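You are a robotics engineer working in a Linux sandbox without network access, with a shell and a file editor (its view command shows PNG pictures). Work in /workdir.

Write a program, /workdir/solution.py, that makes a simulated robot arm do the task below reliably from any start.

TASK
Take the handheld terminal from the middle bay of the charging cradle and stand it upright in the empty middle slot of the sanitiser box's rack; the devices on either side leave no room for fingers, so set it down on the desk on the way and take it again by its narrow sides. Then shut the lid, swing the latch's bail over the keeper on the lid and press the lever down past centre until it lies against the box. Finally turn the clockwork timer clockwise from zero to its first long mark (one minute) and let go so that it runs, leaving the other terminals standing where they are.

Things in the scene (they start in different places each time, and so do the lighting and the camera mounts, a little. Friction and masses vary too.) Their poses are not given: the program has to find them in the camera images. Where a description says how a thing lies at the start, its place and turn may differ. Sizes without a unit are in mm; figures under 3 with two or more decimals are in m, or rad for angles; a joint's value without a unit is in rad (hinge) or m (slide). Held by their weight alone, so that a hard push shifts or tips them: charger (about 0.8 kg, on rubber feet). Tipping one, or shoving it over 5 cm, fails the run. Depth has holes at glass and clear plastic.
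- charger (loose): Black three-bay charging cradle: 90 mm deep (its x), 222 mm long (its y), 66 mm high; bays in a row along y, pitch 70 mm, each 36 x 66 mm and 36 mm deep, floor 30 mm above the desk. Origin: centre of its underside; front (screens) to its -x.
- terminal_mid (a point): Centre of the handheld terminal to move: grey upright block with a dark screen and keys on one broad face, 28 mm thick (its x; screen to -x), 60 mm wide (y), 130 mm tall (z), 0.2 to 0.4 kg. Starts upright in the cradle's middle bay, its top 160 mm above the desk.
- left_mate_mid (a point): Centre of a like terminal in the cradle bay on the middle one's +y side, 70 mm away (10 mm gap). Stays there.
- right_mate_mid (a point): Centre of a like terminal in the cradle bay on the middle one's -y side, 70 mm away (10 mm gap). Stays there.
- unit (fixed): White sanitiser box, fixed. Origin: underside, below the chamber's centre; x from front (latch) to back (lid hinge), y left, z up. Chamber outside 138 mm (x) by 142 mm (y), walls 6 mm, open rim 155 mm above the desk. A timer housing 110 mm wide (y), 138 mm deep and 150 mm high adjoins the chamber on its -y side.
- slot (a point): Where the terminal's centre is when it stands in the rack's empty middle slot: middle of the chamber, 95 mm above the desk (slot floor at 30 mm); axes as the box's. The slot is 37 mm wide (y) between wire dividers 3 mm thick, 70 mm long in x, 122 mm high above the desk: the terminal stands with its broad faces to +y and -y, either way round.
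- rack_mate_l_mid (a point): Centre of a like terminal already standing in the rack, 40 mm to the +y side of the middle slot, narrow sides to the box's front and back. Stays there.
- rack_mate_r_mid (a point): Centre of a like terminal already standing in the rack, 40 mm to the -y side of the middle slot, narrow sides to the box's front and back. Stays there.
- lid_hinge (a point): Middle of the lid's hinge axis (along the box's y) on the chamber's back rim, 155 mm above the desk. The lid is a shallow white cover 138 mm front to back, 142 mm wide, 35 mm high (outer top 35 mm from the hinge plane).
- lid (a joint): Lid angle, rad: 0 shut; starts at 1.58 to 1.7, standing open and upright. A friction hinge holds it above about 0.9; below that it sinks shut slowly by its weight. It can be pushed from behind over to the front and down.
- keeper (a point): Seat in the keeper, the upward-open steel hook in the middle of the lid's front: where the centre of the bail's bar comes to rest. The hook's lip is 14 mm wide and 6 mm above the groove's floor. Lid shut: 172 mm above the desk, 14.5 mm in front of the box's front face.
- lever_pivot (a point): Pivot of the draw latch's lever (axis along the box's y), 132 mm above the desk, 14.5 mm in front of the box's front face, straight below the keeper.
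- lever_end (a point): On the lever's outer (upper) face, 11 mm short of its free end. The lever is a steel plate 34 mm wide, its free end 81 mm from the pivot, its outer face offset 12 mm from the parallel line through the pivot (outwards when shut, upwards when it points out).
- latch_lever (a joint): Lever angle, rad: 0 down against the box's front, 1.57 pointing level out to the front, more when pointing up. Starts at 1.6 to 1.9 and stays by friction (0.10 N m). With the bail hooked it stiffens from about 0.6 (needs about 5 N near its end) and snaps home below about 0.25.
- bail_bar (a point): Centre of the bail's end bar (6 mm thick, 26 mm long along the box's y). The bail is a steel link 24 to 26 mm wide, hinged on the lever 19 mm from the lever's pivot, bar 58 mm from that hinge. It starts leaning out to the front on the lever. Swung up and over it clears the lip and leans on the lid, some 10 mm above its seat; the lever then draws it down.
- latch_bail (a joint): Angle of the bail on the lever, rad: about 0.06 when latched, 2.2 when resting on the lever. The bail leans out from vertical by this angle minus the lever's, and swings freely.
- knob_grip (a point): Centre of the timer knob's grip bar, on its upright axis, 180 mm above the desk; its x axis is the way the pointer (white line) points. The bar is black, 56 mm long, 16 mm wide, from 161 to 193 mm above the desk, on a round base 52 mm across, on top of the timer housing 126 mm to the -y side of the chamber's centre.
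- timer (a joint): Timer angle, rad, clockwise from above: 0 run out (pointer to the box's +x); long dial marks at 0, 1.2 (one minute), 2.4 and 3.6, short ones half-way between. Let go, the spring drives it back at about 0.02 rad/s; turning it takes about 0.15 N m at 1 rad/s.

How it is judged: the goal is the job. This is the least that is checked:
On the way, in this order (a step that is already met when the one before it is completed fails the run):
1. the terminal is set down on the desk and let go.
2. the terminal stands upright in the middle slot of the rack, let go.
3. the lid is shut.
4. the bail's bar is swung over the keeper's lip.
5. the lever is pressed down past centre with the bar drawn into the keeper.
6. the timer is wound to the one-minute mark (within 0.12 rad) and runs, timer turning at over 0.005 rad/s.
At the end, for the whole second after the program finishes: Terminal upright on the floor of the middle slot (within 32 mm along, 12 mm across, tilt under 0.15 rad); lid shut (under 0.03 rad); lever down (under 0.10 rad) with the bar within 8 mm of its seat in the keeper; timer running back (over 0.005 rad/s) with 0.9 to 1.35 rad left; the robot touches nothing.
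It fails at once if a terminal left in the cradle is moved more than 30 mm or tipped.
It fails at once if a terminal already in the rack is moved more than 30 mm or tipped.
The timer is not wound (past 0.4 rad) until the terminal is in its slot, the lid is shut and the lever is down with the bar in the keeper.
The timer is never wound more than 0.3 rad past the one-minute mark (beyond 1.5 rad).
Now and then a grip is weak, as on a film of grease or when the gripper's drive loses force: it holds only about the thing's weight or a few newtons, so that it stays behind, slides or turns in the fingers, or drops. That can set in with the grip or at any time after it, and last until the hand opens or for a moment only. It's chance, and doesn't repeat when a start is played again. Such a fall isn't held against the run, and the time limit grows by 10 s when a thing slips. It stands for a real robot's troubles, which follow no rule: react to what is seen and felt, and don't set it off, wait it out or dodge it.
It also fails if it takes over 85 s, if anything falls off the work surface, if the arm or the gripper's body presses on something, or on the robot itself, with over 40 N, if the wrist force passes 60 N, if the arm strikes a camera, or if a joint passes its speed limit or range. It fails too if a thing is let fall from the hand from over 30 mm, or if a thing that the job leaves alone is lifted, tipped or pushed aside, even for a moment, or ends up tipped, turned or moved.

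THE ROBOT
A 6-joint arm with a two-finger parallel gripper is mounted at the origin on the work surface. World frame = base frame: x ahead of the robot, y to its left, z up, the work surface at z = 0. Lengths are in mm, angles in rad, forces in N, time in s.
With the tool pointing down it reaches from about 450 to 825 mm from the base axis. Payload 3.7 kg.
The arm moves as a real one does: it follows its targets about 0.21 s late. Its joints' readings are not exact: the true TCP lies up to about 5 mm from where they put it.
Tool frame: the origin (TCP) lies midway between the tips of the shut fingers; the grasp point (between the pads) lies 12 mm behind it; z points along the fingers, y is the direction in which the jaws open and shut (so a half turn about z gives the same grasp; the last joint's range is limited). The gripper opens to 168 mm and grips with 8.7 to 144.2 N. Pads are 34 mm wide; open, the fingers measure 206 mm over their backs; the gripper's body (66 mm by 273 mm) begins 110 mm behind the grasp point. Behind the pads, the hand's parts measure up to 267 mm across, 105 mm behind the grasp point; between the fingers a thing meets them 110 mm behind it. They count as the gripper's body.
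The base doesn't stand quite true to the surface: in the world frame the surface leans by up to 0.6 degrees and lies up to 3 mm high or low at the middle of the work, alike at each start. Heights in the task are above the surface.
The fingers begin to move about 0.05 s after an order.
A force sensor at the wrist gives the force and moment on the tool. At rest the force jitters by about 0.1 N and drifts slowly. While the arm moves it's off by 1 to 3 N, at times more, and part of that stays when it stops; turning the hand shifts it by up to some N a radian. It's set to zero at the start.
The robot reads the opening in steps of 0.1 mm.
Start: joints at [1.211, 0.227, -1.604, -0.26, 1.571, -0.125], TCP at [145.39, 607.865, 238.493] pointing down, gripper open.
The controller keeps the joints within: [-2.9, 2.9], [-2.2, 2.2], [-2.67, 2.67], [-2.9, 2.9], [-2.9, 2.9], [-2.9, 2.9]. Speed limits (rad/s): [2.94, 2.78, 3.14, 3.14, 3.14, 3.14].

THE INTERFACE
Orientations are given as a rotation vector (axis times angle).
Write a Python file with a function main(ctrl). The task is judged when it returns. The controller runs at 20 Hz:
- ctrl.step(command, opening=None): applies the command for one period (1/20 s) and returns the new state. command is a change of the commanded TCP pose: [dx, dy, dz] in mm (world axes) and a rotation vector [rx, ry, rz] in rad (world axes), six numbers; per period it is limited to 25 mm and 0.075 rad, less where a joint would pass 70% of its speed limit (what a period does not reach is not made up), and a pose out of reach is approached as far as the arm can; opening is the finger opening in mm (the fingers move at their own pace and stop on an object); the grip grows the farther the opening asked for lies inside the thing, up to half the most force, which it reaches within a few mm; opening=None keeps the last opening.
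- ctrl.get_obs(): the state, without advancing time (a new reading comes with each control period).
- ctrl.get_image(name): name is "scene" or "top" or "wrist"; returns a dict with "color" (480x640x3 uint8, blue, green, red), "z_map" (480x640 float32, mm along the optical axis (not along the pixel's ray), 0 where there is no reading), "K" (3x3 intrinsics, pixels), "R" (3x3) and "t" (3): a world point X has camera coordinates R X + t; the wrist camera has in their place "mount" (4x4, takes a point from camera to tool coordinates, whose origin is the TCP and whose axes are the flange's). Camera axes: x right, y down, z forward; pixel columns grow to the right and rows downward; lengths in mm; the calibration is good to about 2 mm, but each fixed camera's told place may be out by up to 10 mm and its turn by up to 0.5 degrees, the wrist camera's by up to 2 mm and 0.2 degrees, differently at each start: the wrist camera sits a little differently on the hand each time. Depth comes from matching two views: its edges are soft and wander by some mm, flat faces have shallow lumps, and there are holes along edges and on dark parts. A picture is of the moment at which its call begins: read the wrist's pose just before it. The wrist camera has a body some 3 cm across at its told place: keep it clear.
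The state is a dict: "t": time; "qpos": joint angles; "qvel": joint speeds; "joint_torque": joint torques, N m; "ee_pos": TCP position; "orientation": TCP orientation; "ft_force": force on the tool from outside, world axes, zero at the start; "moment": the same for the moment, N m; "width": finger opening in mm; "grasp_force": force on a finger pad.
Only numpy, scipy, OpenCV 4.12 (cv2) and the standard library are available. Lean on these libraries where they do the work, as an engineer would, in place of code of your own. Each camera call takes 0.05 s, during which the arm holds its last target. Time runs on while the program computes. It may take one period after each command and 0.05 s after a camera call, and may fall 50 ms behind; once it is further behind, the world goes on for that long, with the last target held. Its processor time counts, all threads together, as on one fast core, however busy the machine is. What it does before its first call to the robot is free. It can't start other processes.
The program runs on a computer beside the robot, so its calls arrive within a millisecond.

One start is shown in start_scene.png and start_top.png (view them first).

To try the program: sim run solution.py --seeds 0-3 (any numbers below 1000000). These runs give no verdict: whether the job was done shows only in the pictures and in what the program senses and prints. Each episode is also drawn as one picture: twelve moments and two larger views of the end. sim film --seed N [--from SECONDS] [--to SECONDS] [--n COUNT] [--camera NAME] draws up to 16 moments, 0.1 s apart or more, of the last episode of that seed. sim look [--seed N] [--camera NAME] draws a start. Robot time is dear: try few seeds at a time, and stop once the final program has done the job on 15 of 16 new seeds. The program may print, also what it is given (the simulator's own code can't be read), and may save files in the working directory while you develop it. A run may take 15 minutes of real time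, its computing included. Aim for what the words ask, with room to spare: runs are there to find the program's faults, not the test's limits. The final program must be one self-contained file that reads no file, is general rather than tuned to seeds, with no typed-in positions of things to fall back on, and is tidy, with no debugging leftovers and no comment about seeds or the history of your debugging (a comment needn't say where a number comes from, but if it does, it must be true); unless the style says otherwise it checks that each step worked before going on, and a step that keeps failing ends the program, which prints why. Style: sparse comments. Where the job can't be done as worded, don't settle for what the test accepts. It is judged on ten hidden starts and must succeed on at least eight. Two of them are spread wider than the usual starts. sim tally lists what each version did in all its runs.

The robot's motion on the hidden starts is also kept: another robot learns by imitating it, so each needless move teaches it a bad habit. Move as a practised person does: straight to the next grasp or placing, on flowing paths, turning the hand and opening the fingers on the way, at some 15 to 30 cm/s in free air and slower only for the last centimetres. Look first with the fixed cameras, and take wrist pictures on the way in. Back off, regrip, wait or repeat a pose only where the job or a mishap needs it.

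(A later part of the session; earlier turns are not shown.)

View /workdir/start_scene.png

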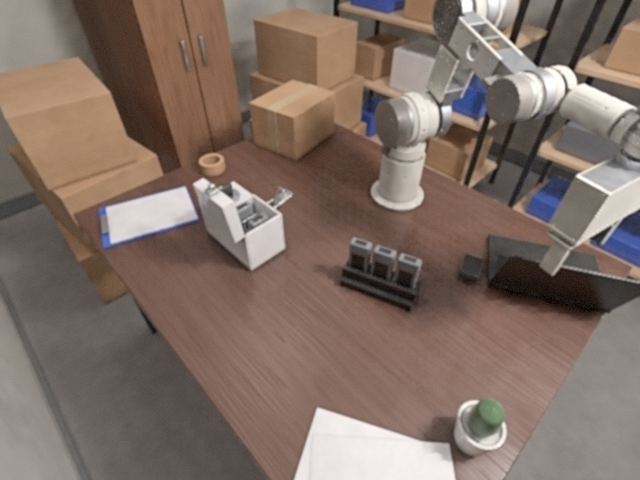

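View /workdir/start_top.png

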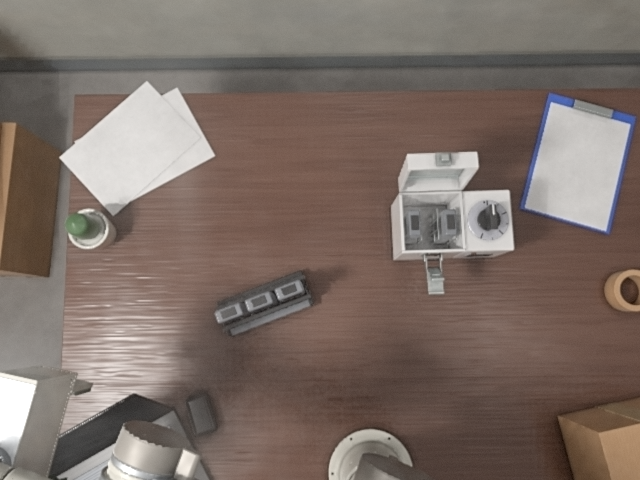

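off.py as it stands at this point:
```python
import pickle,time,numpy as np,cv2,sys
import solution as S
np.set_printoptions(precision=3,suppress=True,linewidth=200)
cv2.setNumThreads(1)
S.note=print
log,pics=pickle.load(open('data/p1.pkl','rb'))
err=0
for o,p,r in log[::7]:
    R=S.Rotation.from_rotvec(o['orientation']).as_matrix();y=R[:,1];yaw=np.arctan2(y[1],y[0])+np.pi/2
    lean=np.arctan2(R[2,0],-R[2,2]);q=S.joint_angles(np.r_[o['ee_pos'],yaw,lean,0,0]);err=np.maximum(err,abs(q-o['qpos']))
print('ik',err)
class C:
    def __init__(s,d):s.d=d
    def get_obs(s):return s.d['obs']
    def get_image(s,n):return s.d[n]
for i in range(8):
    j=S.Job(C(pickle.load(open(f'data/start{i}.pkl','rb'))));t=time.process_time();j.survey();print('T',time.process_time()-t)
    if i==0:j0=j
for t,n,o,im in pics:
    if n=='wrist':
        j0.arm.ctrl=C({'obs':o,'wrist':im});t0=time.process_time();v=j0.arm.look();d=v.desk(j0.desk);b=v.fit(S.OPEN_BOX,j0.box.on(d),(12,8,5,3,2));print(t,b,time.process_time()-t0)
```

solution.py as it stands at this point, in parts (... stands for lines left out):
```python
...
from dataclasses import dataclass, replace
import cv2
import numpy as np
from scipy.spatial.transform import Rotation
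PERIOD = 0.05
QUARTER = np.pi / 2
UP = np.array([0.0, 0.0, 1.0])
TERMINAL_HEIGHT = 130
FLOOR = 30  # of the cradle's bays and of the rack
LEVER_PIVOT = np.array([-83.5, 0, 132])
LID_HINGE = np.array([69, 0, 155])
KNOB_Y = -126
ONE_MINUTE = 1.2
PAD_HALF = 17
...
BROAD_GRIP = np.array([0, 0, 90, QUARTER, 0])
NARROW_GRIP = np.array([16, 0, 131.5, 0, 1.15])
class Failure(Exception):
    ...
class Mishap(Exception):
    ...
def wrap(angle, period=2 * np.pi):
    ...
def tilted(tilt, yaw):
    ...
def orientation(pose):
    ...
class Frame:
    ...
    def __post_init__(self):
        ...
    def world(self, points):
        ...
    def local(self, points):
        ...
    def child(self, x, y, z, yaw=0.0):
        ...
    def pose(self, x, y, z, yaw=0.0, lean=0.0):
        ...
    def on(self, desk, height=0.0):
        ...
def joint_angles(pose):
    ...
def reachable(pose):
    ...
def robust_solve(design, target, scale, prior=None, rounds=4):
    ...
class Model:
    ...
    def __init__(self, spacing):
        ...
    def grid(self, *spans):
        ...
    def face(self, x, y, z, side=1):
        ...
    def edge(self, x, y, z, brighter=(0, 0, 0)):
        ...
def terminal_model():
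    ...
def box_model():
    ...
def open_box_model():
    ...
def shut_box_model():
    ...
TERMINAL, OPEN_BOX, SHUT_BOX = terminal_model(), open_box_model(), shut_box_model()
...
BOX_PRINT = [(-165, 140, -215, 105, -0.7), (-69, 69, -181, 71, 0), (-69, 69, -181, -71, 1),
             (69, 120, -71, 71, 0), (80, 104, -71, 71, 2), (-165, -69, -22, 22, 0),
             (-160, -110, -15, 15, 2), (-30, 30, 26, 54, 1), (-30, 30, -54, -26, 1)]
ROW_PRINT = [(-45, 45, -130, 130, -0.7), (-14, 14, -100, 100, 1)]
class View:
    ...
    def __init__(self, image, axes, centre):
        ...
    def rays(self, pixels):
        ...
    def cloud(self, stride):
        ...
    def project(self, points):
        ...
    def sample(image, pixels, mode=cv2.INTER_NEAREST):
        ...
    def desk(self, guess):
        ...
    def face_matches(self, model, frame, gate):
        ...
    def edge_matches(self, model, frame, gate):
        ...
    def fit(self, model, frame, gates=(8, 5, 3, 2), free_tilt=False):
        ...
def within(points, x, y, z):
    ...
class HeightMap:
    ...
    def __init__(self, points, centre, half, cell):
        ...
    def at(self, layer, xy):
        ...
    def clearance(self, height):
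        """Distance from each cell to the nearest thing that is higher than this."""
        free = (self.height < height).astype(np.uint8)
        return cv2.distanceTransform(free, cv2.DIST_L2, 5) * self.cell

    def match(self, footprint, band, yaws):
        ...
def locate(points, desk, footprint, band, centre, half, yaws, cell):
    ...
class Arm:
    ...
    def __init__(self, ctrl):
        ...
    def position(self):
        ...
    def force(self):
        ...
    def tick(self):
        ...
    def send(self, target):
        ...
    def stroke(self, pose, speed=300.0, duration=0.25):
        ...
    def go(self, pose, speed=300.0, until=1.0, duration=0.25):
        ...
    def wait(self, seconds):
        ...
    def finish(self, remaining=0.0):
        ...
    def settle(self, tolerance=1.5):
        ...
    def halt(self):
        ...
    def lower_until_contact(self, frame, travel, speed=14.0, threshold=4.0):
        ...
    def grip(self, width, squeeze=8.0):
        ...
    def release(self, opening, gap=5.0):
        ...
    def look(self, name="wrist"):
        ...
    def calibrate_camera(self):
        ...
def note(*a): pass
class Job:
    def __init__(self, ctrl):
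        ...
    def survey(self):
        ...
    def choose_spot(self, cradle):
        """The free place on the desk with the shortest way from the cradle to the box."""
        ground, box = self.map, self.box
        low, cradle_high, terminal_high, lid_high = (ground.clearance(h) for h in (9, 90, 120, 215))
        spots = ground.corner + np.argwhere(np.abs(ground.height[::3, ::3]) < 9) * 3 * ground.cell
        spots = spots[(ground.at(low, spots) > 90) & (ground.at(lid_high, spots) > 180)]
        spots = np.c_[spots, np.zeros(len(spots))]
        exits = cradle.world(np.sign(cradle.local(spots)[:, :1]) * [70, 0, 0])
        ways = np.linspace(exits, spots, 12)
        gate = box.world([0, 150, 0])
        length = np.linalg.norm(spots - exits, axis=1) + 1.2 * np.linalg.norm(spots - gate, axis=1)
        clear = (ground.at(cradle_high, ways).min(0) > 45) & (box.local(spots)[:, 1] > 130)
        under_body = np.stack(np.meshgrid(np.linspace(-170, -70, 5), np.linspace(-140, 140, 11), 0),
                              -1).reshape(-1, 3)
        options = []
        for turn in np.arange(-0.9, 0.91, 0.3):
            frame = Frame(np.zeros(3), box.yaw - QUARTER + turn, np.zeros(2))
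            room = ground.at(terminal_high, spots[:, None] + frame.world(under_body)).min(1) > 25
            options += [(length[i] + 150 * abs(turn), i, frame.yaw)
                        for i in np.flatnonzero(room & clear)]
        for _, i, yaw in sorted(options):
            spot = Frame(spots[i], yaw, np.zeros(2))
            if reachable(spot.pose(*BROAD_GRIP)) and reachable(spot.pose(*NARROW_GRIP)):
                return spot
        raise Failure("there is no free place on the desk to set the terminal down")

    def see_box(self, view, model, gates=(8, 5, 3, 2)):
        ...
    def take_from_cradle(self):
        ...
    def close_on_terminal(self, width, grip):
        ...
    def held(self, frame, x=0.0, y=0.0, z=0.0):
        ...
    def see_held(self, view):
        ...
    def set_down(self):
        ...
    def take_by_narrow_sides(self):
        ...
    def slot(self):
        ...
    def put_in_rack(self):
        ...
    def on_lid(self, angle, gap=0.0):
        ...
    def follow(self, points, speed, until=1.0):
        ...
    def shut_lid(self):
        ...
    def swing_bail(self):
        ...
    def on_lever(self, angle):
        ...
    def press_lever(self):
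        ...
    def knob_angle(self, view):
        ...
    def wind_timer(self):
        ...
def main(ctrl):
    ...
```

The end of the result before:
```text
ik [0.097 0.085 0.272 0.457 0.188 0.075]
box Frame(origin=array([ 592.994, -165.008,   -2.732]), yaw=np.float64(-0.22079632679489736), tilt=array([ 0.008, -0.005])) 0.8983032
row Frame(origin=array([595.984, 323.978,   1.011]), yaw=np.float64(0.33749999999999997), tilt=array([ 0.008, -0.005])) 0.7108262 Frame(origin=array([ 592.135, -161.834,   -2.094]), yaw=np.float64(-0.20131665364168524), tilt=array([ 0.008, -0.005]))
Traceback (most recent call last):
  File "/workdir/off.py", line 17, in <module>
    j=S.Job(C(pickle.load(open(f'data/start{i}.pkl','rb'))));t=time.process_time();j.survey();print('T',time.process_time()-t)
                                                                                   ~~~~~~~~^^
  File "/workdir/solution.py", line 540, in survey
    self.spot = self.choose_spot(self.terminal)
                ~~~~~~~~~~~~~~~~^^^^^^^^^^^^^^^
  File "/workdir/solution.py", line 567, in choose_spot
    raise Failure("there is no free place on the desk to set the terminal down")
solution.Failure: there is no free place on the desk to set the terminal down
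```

```bash
cd /workdir; python3 - <<'E'
s=open('solution.py').read()
s=s.replace("for h in (9, 90, 120, 215))","for h in (12, 90, 120, 215))").replace("[::3, ::3]) < 9)","[::3, ::3]) < 12)")
s=s.replace("free = (self.height < height).astype(np.uint8)","free = (cv2.medianBlur(self.height, 3) < height).astype(np.uint8)")
open('solution.py','w').write(s)
E
sed -i 's/for o,p,r in log\[::7\]/for o in [p[2] for p in pics if p[0]!="mv"]/' off.py; python3 off.py | sed 's/np.float64//g;s/array//g'
```

```text
ik [0.001 0.001 0.002 0.002 0.001 0.001]
box Frame(origin=([ 592.994, -165.008,   -2.732]), yaw=(-0.22079632679489736), tilt=([ 0.008, -0.005])) 0.8983032
row Frame(origin=([595.984, 323.978,   1.011]), yaw=(0.33749999999999997), tilt=([ 0.008, -0.005])) 0.7108262 Frame(origin=([ 592.135, -161.834,   -2.094]), yaw=(-0.20131665364168524), tilt=([ 0.008, -0.005]))
spot Frame(origin=([564.,  34.,   0.]), yaw=(-1.772112980436582), tilt=([0., 0.])) [-0.005 -0.382  0.896]
T 0.875798114
box Frame(origin=([574.996, -83.01 ,  -7.306]), yaw=(0.1917036732051024), tilt=([ 0.012, -0.005])) 0.90763146
row Frame(origin=([551.985, 323.961,  -2.468]), yaw=(0.675), tilt=([ 0.012, -0.005])) 0.6671388 Frame(origin=([572.338, -81.762,  -8.572]), yaw=(0.18599843942899155), tilt=([ 0.012, -0.005]))
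spot Frame(origin=([456., 106.,   0.]), yaw=(-1.0847978873659052), tilt=([0., 0.])) [ 0.252  1.476 -0.75 ]
T 0.8581521960000003
box Frame(origin=([ 580.978, -157.015,    0.075]), yaw=(-0.1457963267948974), tilt=([ 0.006, -0.01 ])) 0.8947012
row Frame(origin=([611.961, 341.974,   3.581]), yaw=(0.075), tilt=([ 0.006, -0.01 ])) 0.77650434 Frame(origin=([ 581.214, -160.95 ,   -1.294]), yaw=(-0.16045461173537215), tilt=([ 0.006, -0.01 ]))
spot Frame(origin=([564.,  52.,   0.]), yaw=(-1.731250938530269), tilt=([0., 0.])) [ 0.594 -0.153 -0.353]
T 0.7510109900000002
box Frame(origin=([ 562.992, -173.   ,    5.743]), yaw=(0.07920367320510247), tilt=([-0.   , -0.005])) 0.856448
row Frame(origin=([577.992, 208.   ,   5.752]), yaw=(0.15), tilt=([-0.   , -0.005])) 0.708596 Frame(origin=([ 568.468, -172.995,    4.136]), yaw=(0.0363148484422538), tilt=([-0.   , -0.005]))
spot Frame(origin=([438.,  70.,   0.]), yaw=(-1.234481478352643), tilt=([0., 0.])) [-0.875 -0.012  0.802]
T 0.7514102019999997
box Frame(origin=([ 592.996, -135.007,  -22.031]), yaw=(-0.18329632679489738), tilt=([ 0.007, -0.005])) 0.8910634
row Frame(origin=([535.99 , 227.985, -19.681]), yaw=(0.48749999999999993), tilt=([ 0.007, -0.005])) 0.72132564 Frame(origin=([ 595.721, -137.322,  -22.531]), yaw=(-0.19047617805986836), tilt=([ 0.007, -0.005]))
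spot Frame(origin=([744., 142.,   0.]), yaw=(-1.4612725048547652), tilt=([0., 0.])) [-0.779 -0.157 -1.906]
T 0.7727305960000006
box Frame(origin=([ 590.992, -109.009,  -10.671]), yaw=(-0.07079632679489745), tilt=([ 0.006, -0.006])) 0.9208451
row Frame(origin=([457.989, 207.987,  -9.394]), yaw=(-0.075), tilt=([ 0.006, -0.006])) 0.73839545 Frame(origin=([ 589.888, -110.026,  -10.758]), yaw=(-0.0838680153932659), tilt=([ 0.006, -0.006]))
spot Frame(origin=([636., 124.,   0.]), yaw=(-1.6546643421881626), tilt=([0., 0.])) [-2.049 -0.105 -1.021]
T 0.7254425499999995
box Frame(origin=([ 580.979, -159.002,    8.568]), yaw=(-0.03329632679489747), tilt=([ 0.001, -0.009])) 0.91659087
row Frame(origin=([637.976, 285.998,   9.436]), yaw=(0.2625), tilt=([ 0.001, -0.009])) 0.73581666 Frame(origin=([ 580.732, -156.336,    7.008]), yaw=(-0.06229712233467406), tilt=([ 0.001, -0.009]))
spot Frame(origin=([510.,  34.,   0.]), yaw=(-1.3330934491295707), tilt=([0., 0.])) [-0.204 -0.53   0.582]
T 0.7361971899999995
box Frame(origin=([590.944, -99.02 ,   7.566]), yaw=(-0.10829632679489742), tilt=([ 0.005, -0.014])) 0.92074406
row Frame(origin=([421.945, 357.98 ,   7.498]), yaw=(0.5249999999999999), tilt=([ 0.005, -0.014])) 0.74957025 Frame(origin=([588.728, -99.214,   4.969]), yaw=(-0.10461709130959677), tilt=([ 0.005, -0.014]))
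spot Frame(origin=([510.,  70.,   0.]), yaw=(-1.6754134181044935), tilt=([0., 0.])) [-0.108  0.4   -1.067]
T 0.71921313
mv (Frame(origin=([ 592.125, -161.847,    1.452]), yaw=(-0.20131665364168524), tilt=([ 0.009, -0.007])), np.int64(0), np.int64(0)) 0.015020830000000096
cradle (Frame(origin=([ 592.118, -161.851,    2.11 ]), yaw=(-0.20131665364168524), tilt=([ 0.008, -0.008])), np.int64(0), np.int64(0)) 0.013608170000000364
mv (Frame(origin=([ 584.644, -161.874,    9.632]), yaw=(-0.2069243712739619), tilt=([ 0.01 , -0.009])), np.int64(177), np.int64(76)) 0.012789920000000343
mid (Frame(origin=([ 586.028, -163.   ,    1.638]), yaw=(-0.2007425846112312), tilt=([ 0.01, -0.01])), np.int64(206), np.int64(118)) 0.012859709999999858
lean (Frame(origin=([ 587.107, -162.688,    1.146]), yaw=(-0.2006190572251545), tilt=([ 0.008, -0.017])), np.int64(473), np.int64(198)) 0.01441813000000014
lean2 (Frame(origin=([ 587.286, -162.284,    2.354]), yaw=(-0.2030684200143614), tilt=([ 0.008, -0.018])), np.int64(354), np.int64(133)) 0.015431269999999664
mv (Frame(origin=([ 590.218, -162.799,    2.125]), yaw=(-0.20484658682579482), tilt=([ 0.007, -0.018])), np.int64(264), np.int64(85)) 0.013499060000000007
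overbox (Frame(origin=([ 591.18 , -162.585,    1.466]), yaw=(-0.19472262393083806), tilt=([ 0.005, -0.02 ])), np.int64(101), np.int64(52)) 0.013419370000000264
overbox2 (Frame(origin=([ 591.796, -162.805,    1.313]), yaw=(-0.20891944294201134), tilt=([ 0.007, -0.02 ])), np.int64(271), np.int64(57)) 0.013860649999999808
behind (Frame(origin=([ 586.989, -159.84 ,    3.027]), yaw=(-0.18483593966661968), tilt=([ 0.008, -0.011])), np.int64(57), np.int64(45)) 0.014422009999999652
front (Frame(origin=([ 587.768, -163.704,    2.454]), yaw=(-0.20269634441296377), tilt=([ 0.008, -0.011])), np.int64(121), np.int64(107)) 0.013261009999999906
front2 (Frame(origin=([ 588.137, -164.627,    2.105]), yaw=(-0.20150928026136813), tilt=([ 0.009, -0.011])), np.int64(119), np.int64(79)) 0.01305938999999956
front3 (Frame(origin=([ 593.568, -163.899,    2.108]), yaw=(-0.2695031906220531), tilt=([ 0.008, -0.011])), np.int64(0), np.int64(0)) 0.012833180000000333
```

```bash
cd /workdir; cat > dev.py <<'E'
import sys,pickle,hashlib,numpy as np,types,traceback,re
np.set_printoptions(precision=3,suppress=True,linewidth=200)
S=types.ModuleType('S');sys.modules['S']=S
exec(compile(open('/workdir/solution.py').read(),'solution.py','exec'),S.__dict__)
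class Rec:
    def __init__(s,c):s.c=c;s.log=[];s.pics=[];s.fits=[];s.notes=[];s.t=0;s.cmd=np.zeros(3)
    def get_obs(s):s.o=s.c.get_obs();return s.o
    def get_image(s,n):
        im=s.c.get_image(n);s.pics.append((n,s.o,im));return im
    def step(s,c,w=None):
        s.o=o=s.c.step(c,w);s.cmd=s.cmd+c[:3];s.log.append((o,s.cmd,w));s.t=o['t'];return o
def main(ctrl):
    r=Rec(ctrl)
    def note(*a):
        t=' '.join(f'{x:.3f}' if isinstance(x,(float,np.floating)) else (f'F({x.origin.round(1)},{x.yaw:.3f},{x.tilt})' if isinstance(x,S.Frame) else str(x)) for x in a)
        r.notes.append((r.t,t));print(f'{r.t:.2f}',t)
    S.note=note
    fit=S.View.fit
    def f(self,model,frame,*a,**k):
        res=fit(self,model,frame,*a,**k)
        r.fits.append((len(r.pics)-1,self.project(res[0].world(model.edges[:,:3]))[0]));return res
    S.View.fit=f
    try:S.main(r)
    except Exception:traceback.print_exc(file=sys.stdout)
    h=hashlib.md5(r.pics[0][2]['color'].tobytes()).hexdigest()[:6];print('REC',h,r.t)
    pickle.dump((r.log,r.pics,r.fits,r.notes),open(f'/workdir/data/r_{h}.pkl','wb'))
E
cat > run.sh <<'E'
#!/bin/bash
sim run ${2:-dev.py} --seeds $1 > last.txt 2>&1
awk '/^seed [0-9]+:/{s=$2;sub(":","",s)} /REC/{print "data/r_"$2".pkl data/run"s".pkl"}' last.txt | while read a b; do mv $a $b; done
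cat last.txt
E
chmod +x run.sh
cat > show.py <<'E'
import pickle,cv2,numpy as np,sys
log,pics,fits,notes=pickle.load(open(f'data/run{sys.argv[1]}.pkl','rb'))
sel=[int(a) for a in sys.argv[2:]] or range(2,len(pics))
L=[]
for i in sel:
    n,o,im=pics[i];a=im['color'].copy()
    for k,px in fits:
        if k==i:
            for u,v in px:
                if 0<=u<639 and 0<=v<479:a[int(round(v)),int(round(u))]=(0,0,255)
    cv2.putText(a,f"{i} t={o['t']:.2f}",(5,470),0,.7,(0,0,255),2);L.append(a)
c=3 if len(L)>4 else 2
L+=[L[0]*0]*(-len(L)%c)
A=np.vstack([np.hstack(L[k:k+c]) for k in range(0,len(L),c)])
cv2.imwrite('a.png',A)
E
cat > tr.py <<'E'
import pickle,numpy as np,sys
np.set_printoptions(precision=1,suppress=True,linewidth=200)
log,pics,fits,notes=pickle.load(open(f'data/run{sys.argv[1]}.pkl','rb'))
a,b=float(sys.argv[2]),float(sys.argv[3]);st=int(sys.argv[4]) if len(sys.argv)>4 else 1
p0=pics[0][1]['ee_pos']
for o,c,w in [l for l in log if a<=l[0]['t']<=b][::st]:print(f"{o['t']:.2f}",o['ee_pos'],c+p0-o['ee_pos'],'F',o['ft_force'],f"w {o['width']:.1f}/{w} g {o['grasp_force']:.1f}")
E
./run.sh 0; python3 show.py 0
```

View /workdir/a.png

```text
seed 0: ran (13.47 s, 0.17 s of it while the program computed)
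  peaks (forces smoothed over 0.04 s; joint_speed as a share of its limit): {'wrist_N': 12.28, 'joint_speed': 0.57}
  printed:
    0.00 == survey
    0.00 box F([ 593.  -165.    -2.7],-0.221,[ 0.008 -0.005]) 0.898
    0.00 row F([596. 324.   1.],0.337,[ 0.008 -0.005]) 0.711 F([ 592.1 -161.8   -2.1],-0.201,[ 0.008 -0.005])
    0.00 spot F([564.  34.   0.],-1.772,[0. 0.]) [ 0.118 -0.335  1.028]
    0.00 == take_from_cradle
    2.98 cradle 0.721 [ -4.071   5.104 -23.962] [-0.483  1.519 29.855] -0.003 180 38
    4.58 hold [ 0.294  0.181 90.832  1.571  0.   ] 27.740 72.040
    4.58 == set_down
    5.03 inhand [ -0.086  -0.141 129.267] [ 0.001 -0.006] 0.001 182 38
    7.33 inhand [ -0.053  -0.041 129.243] [0.011 0.001] -0.004 185 38
    8.62 down [-0.258  0.572  0.01 ]
    8.93 == take_by_narrow_sides
    11.07 standing [-1.35   1.001 -0.789] 0.003 267 38
    11.18 seebox [ 3.742 -5.054  0.387] 0.001 475 203 F([ 588.  -163.1    0.4],-0.200,[ 0.009 -0.017])
    11.82 hold [ 15.74    0.282 132.935   0.      1.15 ] 59.130 72.109
    11.82 == put_in_rack
    Stopped: the terminal slipped out of the fingers
    REC ab7918 12.175
seed 0 drawn, picture: /workdir/pics/film_10_0.png
1 run
```

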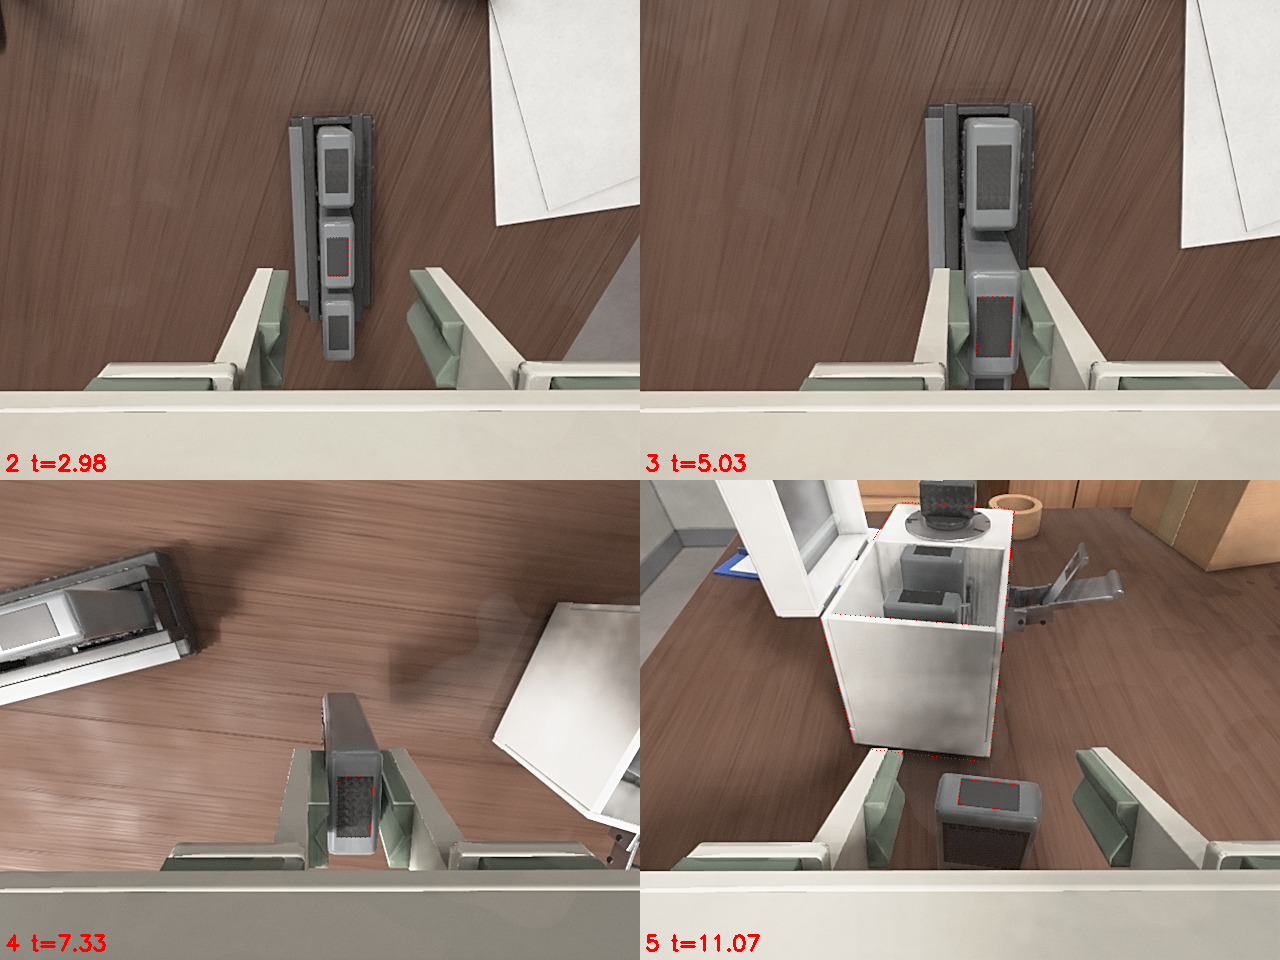

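```bash
cd /workdir; python3 tr.py 0 8 8.9; python3 tr.py 0 11 12.3; sim film --seed 0 --from 11.3 --to 13 --n 8 --camera wrist
```

```text
8.03 [555.5  37.7 106.7] [ 0.9 -0.3 -9.9] F [ 0.9 -1.2 -4.9] w 27.7/20.0 g 72.1
8.07 [555.2  37.7 102.4] [ 1.3 -0.3 -5.7] F [ 0.7 -0.7 -4.7] w 27.7/20.0 g 72.1
8.12 [555.2  37.7  99.9] [ 1.2 -0.3 -3.1] F [ 0.4 -1.2 -4.1] w 27.7/20.0 g 72.1
8.18 [555.6  37.7  98.8] [ 0.8 -0.3 -2.8] F [ 0.6 -1.  -3.6] w 27.7/20.0 g 72.1
8.22 [556.2  37.7  98.7] [ 0.3 -0.2 -3.3] F [ 0.8 -1.2 -2.7] w 27.7/20.0 g 72.1
8.28 [556.8  37.6  98.8] [-0.3 -0.2 -4.1] F [ 1.2 -1.3 -2.5] w 27.7/20.0 g 72.1
8.32 [557.2  37.6  98.7] [-0.7 -0.1 -4.7] F [ 1.1 -1.8 -2. ] w 27.7/20.0 g 72.1
8.38 [557.3  37.6  98.2] [-0.8 -0.1 -4.9] F [ 1.  -1.6 -2.4] w 27.7/20.0 g 72.1
8.43 [557.2  37.6  97.4] [-0.7 -0.1 -4.8] F [ 0.9 -1.5 -2.2] w 27.7/20.0 g 72.0
8.47 [557.   37.6  96.3] [-0.5 -0.1 -4.5] F [ 0.7 -1.4 -2.4] w 27.7/20.0 g 72.1
8.53 [556.9  37.6  95.3] [-0.4 -0.1 -4.1] F [ 0.9 -1.  -2.9] w 27.7/20.0 g 72.1
8.57 [556.7  37.7  94.3] [-0.2 -0.1 -3.8] F [ 1.  -1.4 -3.1] w 27.7/20.0 g 72.1
8.62 [557.1  37.6  93.8] [-0.6 -0.1 -4. ] F [-6.9 -2.4 19.5] w 27.7/20.0 g 72.1
8.68 [557.8  37.6  93.8] [-0.7  0.  -0. ] F [-3.3 -1.7 14.8] w 27.7/100 g 72.0
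8.72 [557.7  37.6  93.2] [-0.6  0.   0.6] F [ 1.2 -1.2  0.3] w 31.1/100 g 0.0
8.78 [557.3  37.7  92.7] [-0.2 -0.   1.1] F [ 1.6 -1.4  0.2] w 37.4/100 g 0.0
8.82 [556.7  37.7  92.3] [ 0.4 -0.1  1.5] F [ 0.9 -1.1 -0.7] w 44.7/100 g 0.0
8.88 [556.2  37.7  92.2] [ 0.9 -0.1  1.6] F [ 0.6 -1.3 -0.7] w 52.3/100 g 0.0
11.03 [554.6  24.2 129.7] [-1.7 -2.3  3.3] F [-0.1 -2.3  1.4] w 100.0/100 g 0.0
11.07 [554.6  24.1 130.6] [-1.9 -2.5  3.2] F [-0.4 -1.7  0.3] w 100.0/100 g 0.0
11.18 [555.5  24.  132.4] [-2.7 -2.3  1.6] F [-0.3 -1.   1.3] w 100.0/80 g 0.0
11.22 [555.8  23.7 132.3] [-2.8 -1.5  1.5] F [ 1.1 -1.1  1.1] w 96.7/80 g 0.0
11.28 [555.1  23.3 131.8] [-2.1 -0.7  1.7] F [-0.2 -1.7  0.8] w 90.4/80 g 0.0
11.32 [554.6  23.  131.4] [-1.5 -0.3  2.1] F [-0.2 -2.   0.4] w 84.0/80 g 0.0
11.38 [554.1  22.8 131.1] [-1.  -0.1  2.3] F [ 0.1 -2.1  0.3] w 81.5/80 g 0.0
11.43 [553.6  22.8 131.3] [-0.5 -0.1  2.1] F [-0.1 -2.2 -0.2] w 80.4/80 g 0.0
11.47 [553.3  22.8 132. ] [-0.2 -0.   1.5] F [-0.2 -1.8 -0.2] w 80.2/80 g 0.0
11.53 [553.2  22.8 132.9] [-0.1 -0.   0.5] F [-0.5 -1.9  0.6] w 80.0/80 g 0.0
11.57 [553.2  22.8 133.9] [-0.2 -0.1 -0.4] F [-0.3 -1.7  1.5] w 80.0/52.0 g 0.0
11.62 [553.3  22.9 134.6] [-0.3 -0.1 -1.1] F [-0.4 -1.9  1.7] w 76.6/52.0 g 0.0
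11.68 [553.4  22.9 134.9] [-0.3 -0.2 -1.5] F [-0.3 -2.   1.5] w 70.4/52.0 g 0.0
11.72 [553.4  22.9 135. ] [-0.3 -0.2 -1.5] F [-0.2 -1.8  1.4] w 63.1/52.0 g 0.0
11.78 [553.3  22.9 134.9] [-0.3 -0.2 -1.5] F [-1.6 -1.6  6.6] w 59.1/52.0 g 72.1
11.82 [553.4  22.9 134.9] [-0.3 -0.2 -1.4] F [-2.4 -1.4  9.5] w 59.1/52.0 g 72.1
11.88 [553.4  22.9 134.9] [-0.4 -0.2  0.2] F [-2.6 -1.5  9.7] w 59.1/52.0 g 72.1
11.93 [553.4  22.9 134.9] [-0.4 -0.2  4.7] F [-1.3 -1.6  5.9] w 59.1/52.0 g 72.1
11.97 [553.   22.9 134.9] [-0.2 -0.3 11.9] F [ 0.5 -1.7 -0. ] w 59.7/52.0 g 16.9
12.03 [552.4  22.7 135.7] [ 0.2 -0.1 20.5] F [ 0.3 -2.1 -1.1] w 59.9/52.0 g 6.3
12.07 [551.9  22.5 138.1] [ 0.6 -0.  29.3] F [ 0.3 -1.7 -1.9] w 59.9/52.0 g 5.5
12.12 [551.6  22.4 143. ] [ 0.7 -0.  37.3] F [ 0.4 -2.4 -2. ] w 59.4/52.0 g 5.1
12.18 [551.6  22.4 150.2] [ 0.4 -0.1 43.8] F [-0.  -1.8 -1.5] w 54.9/52.0 g 0.0
picture: /workdir/pics/part_0_0.png
```

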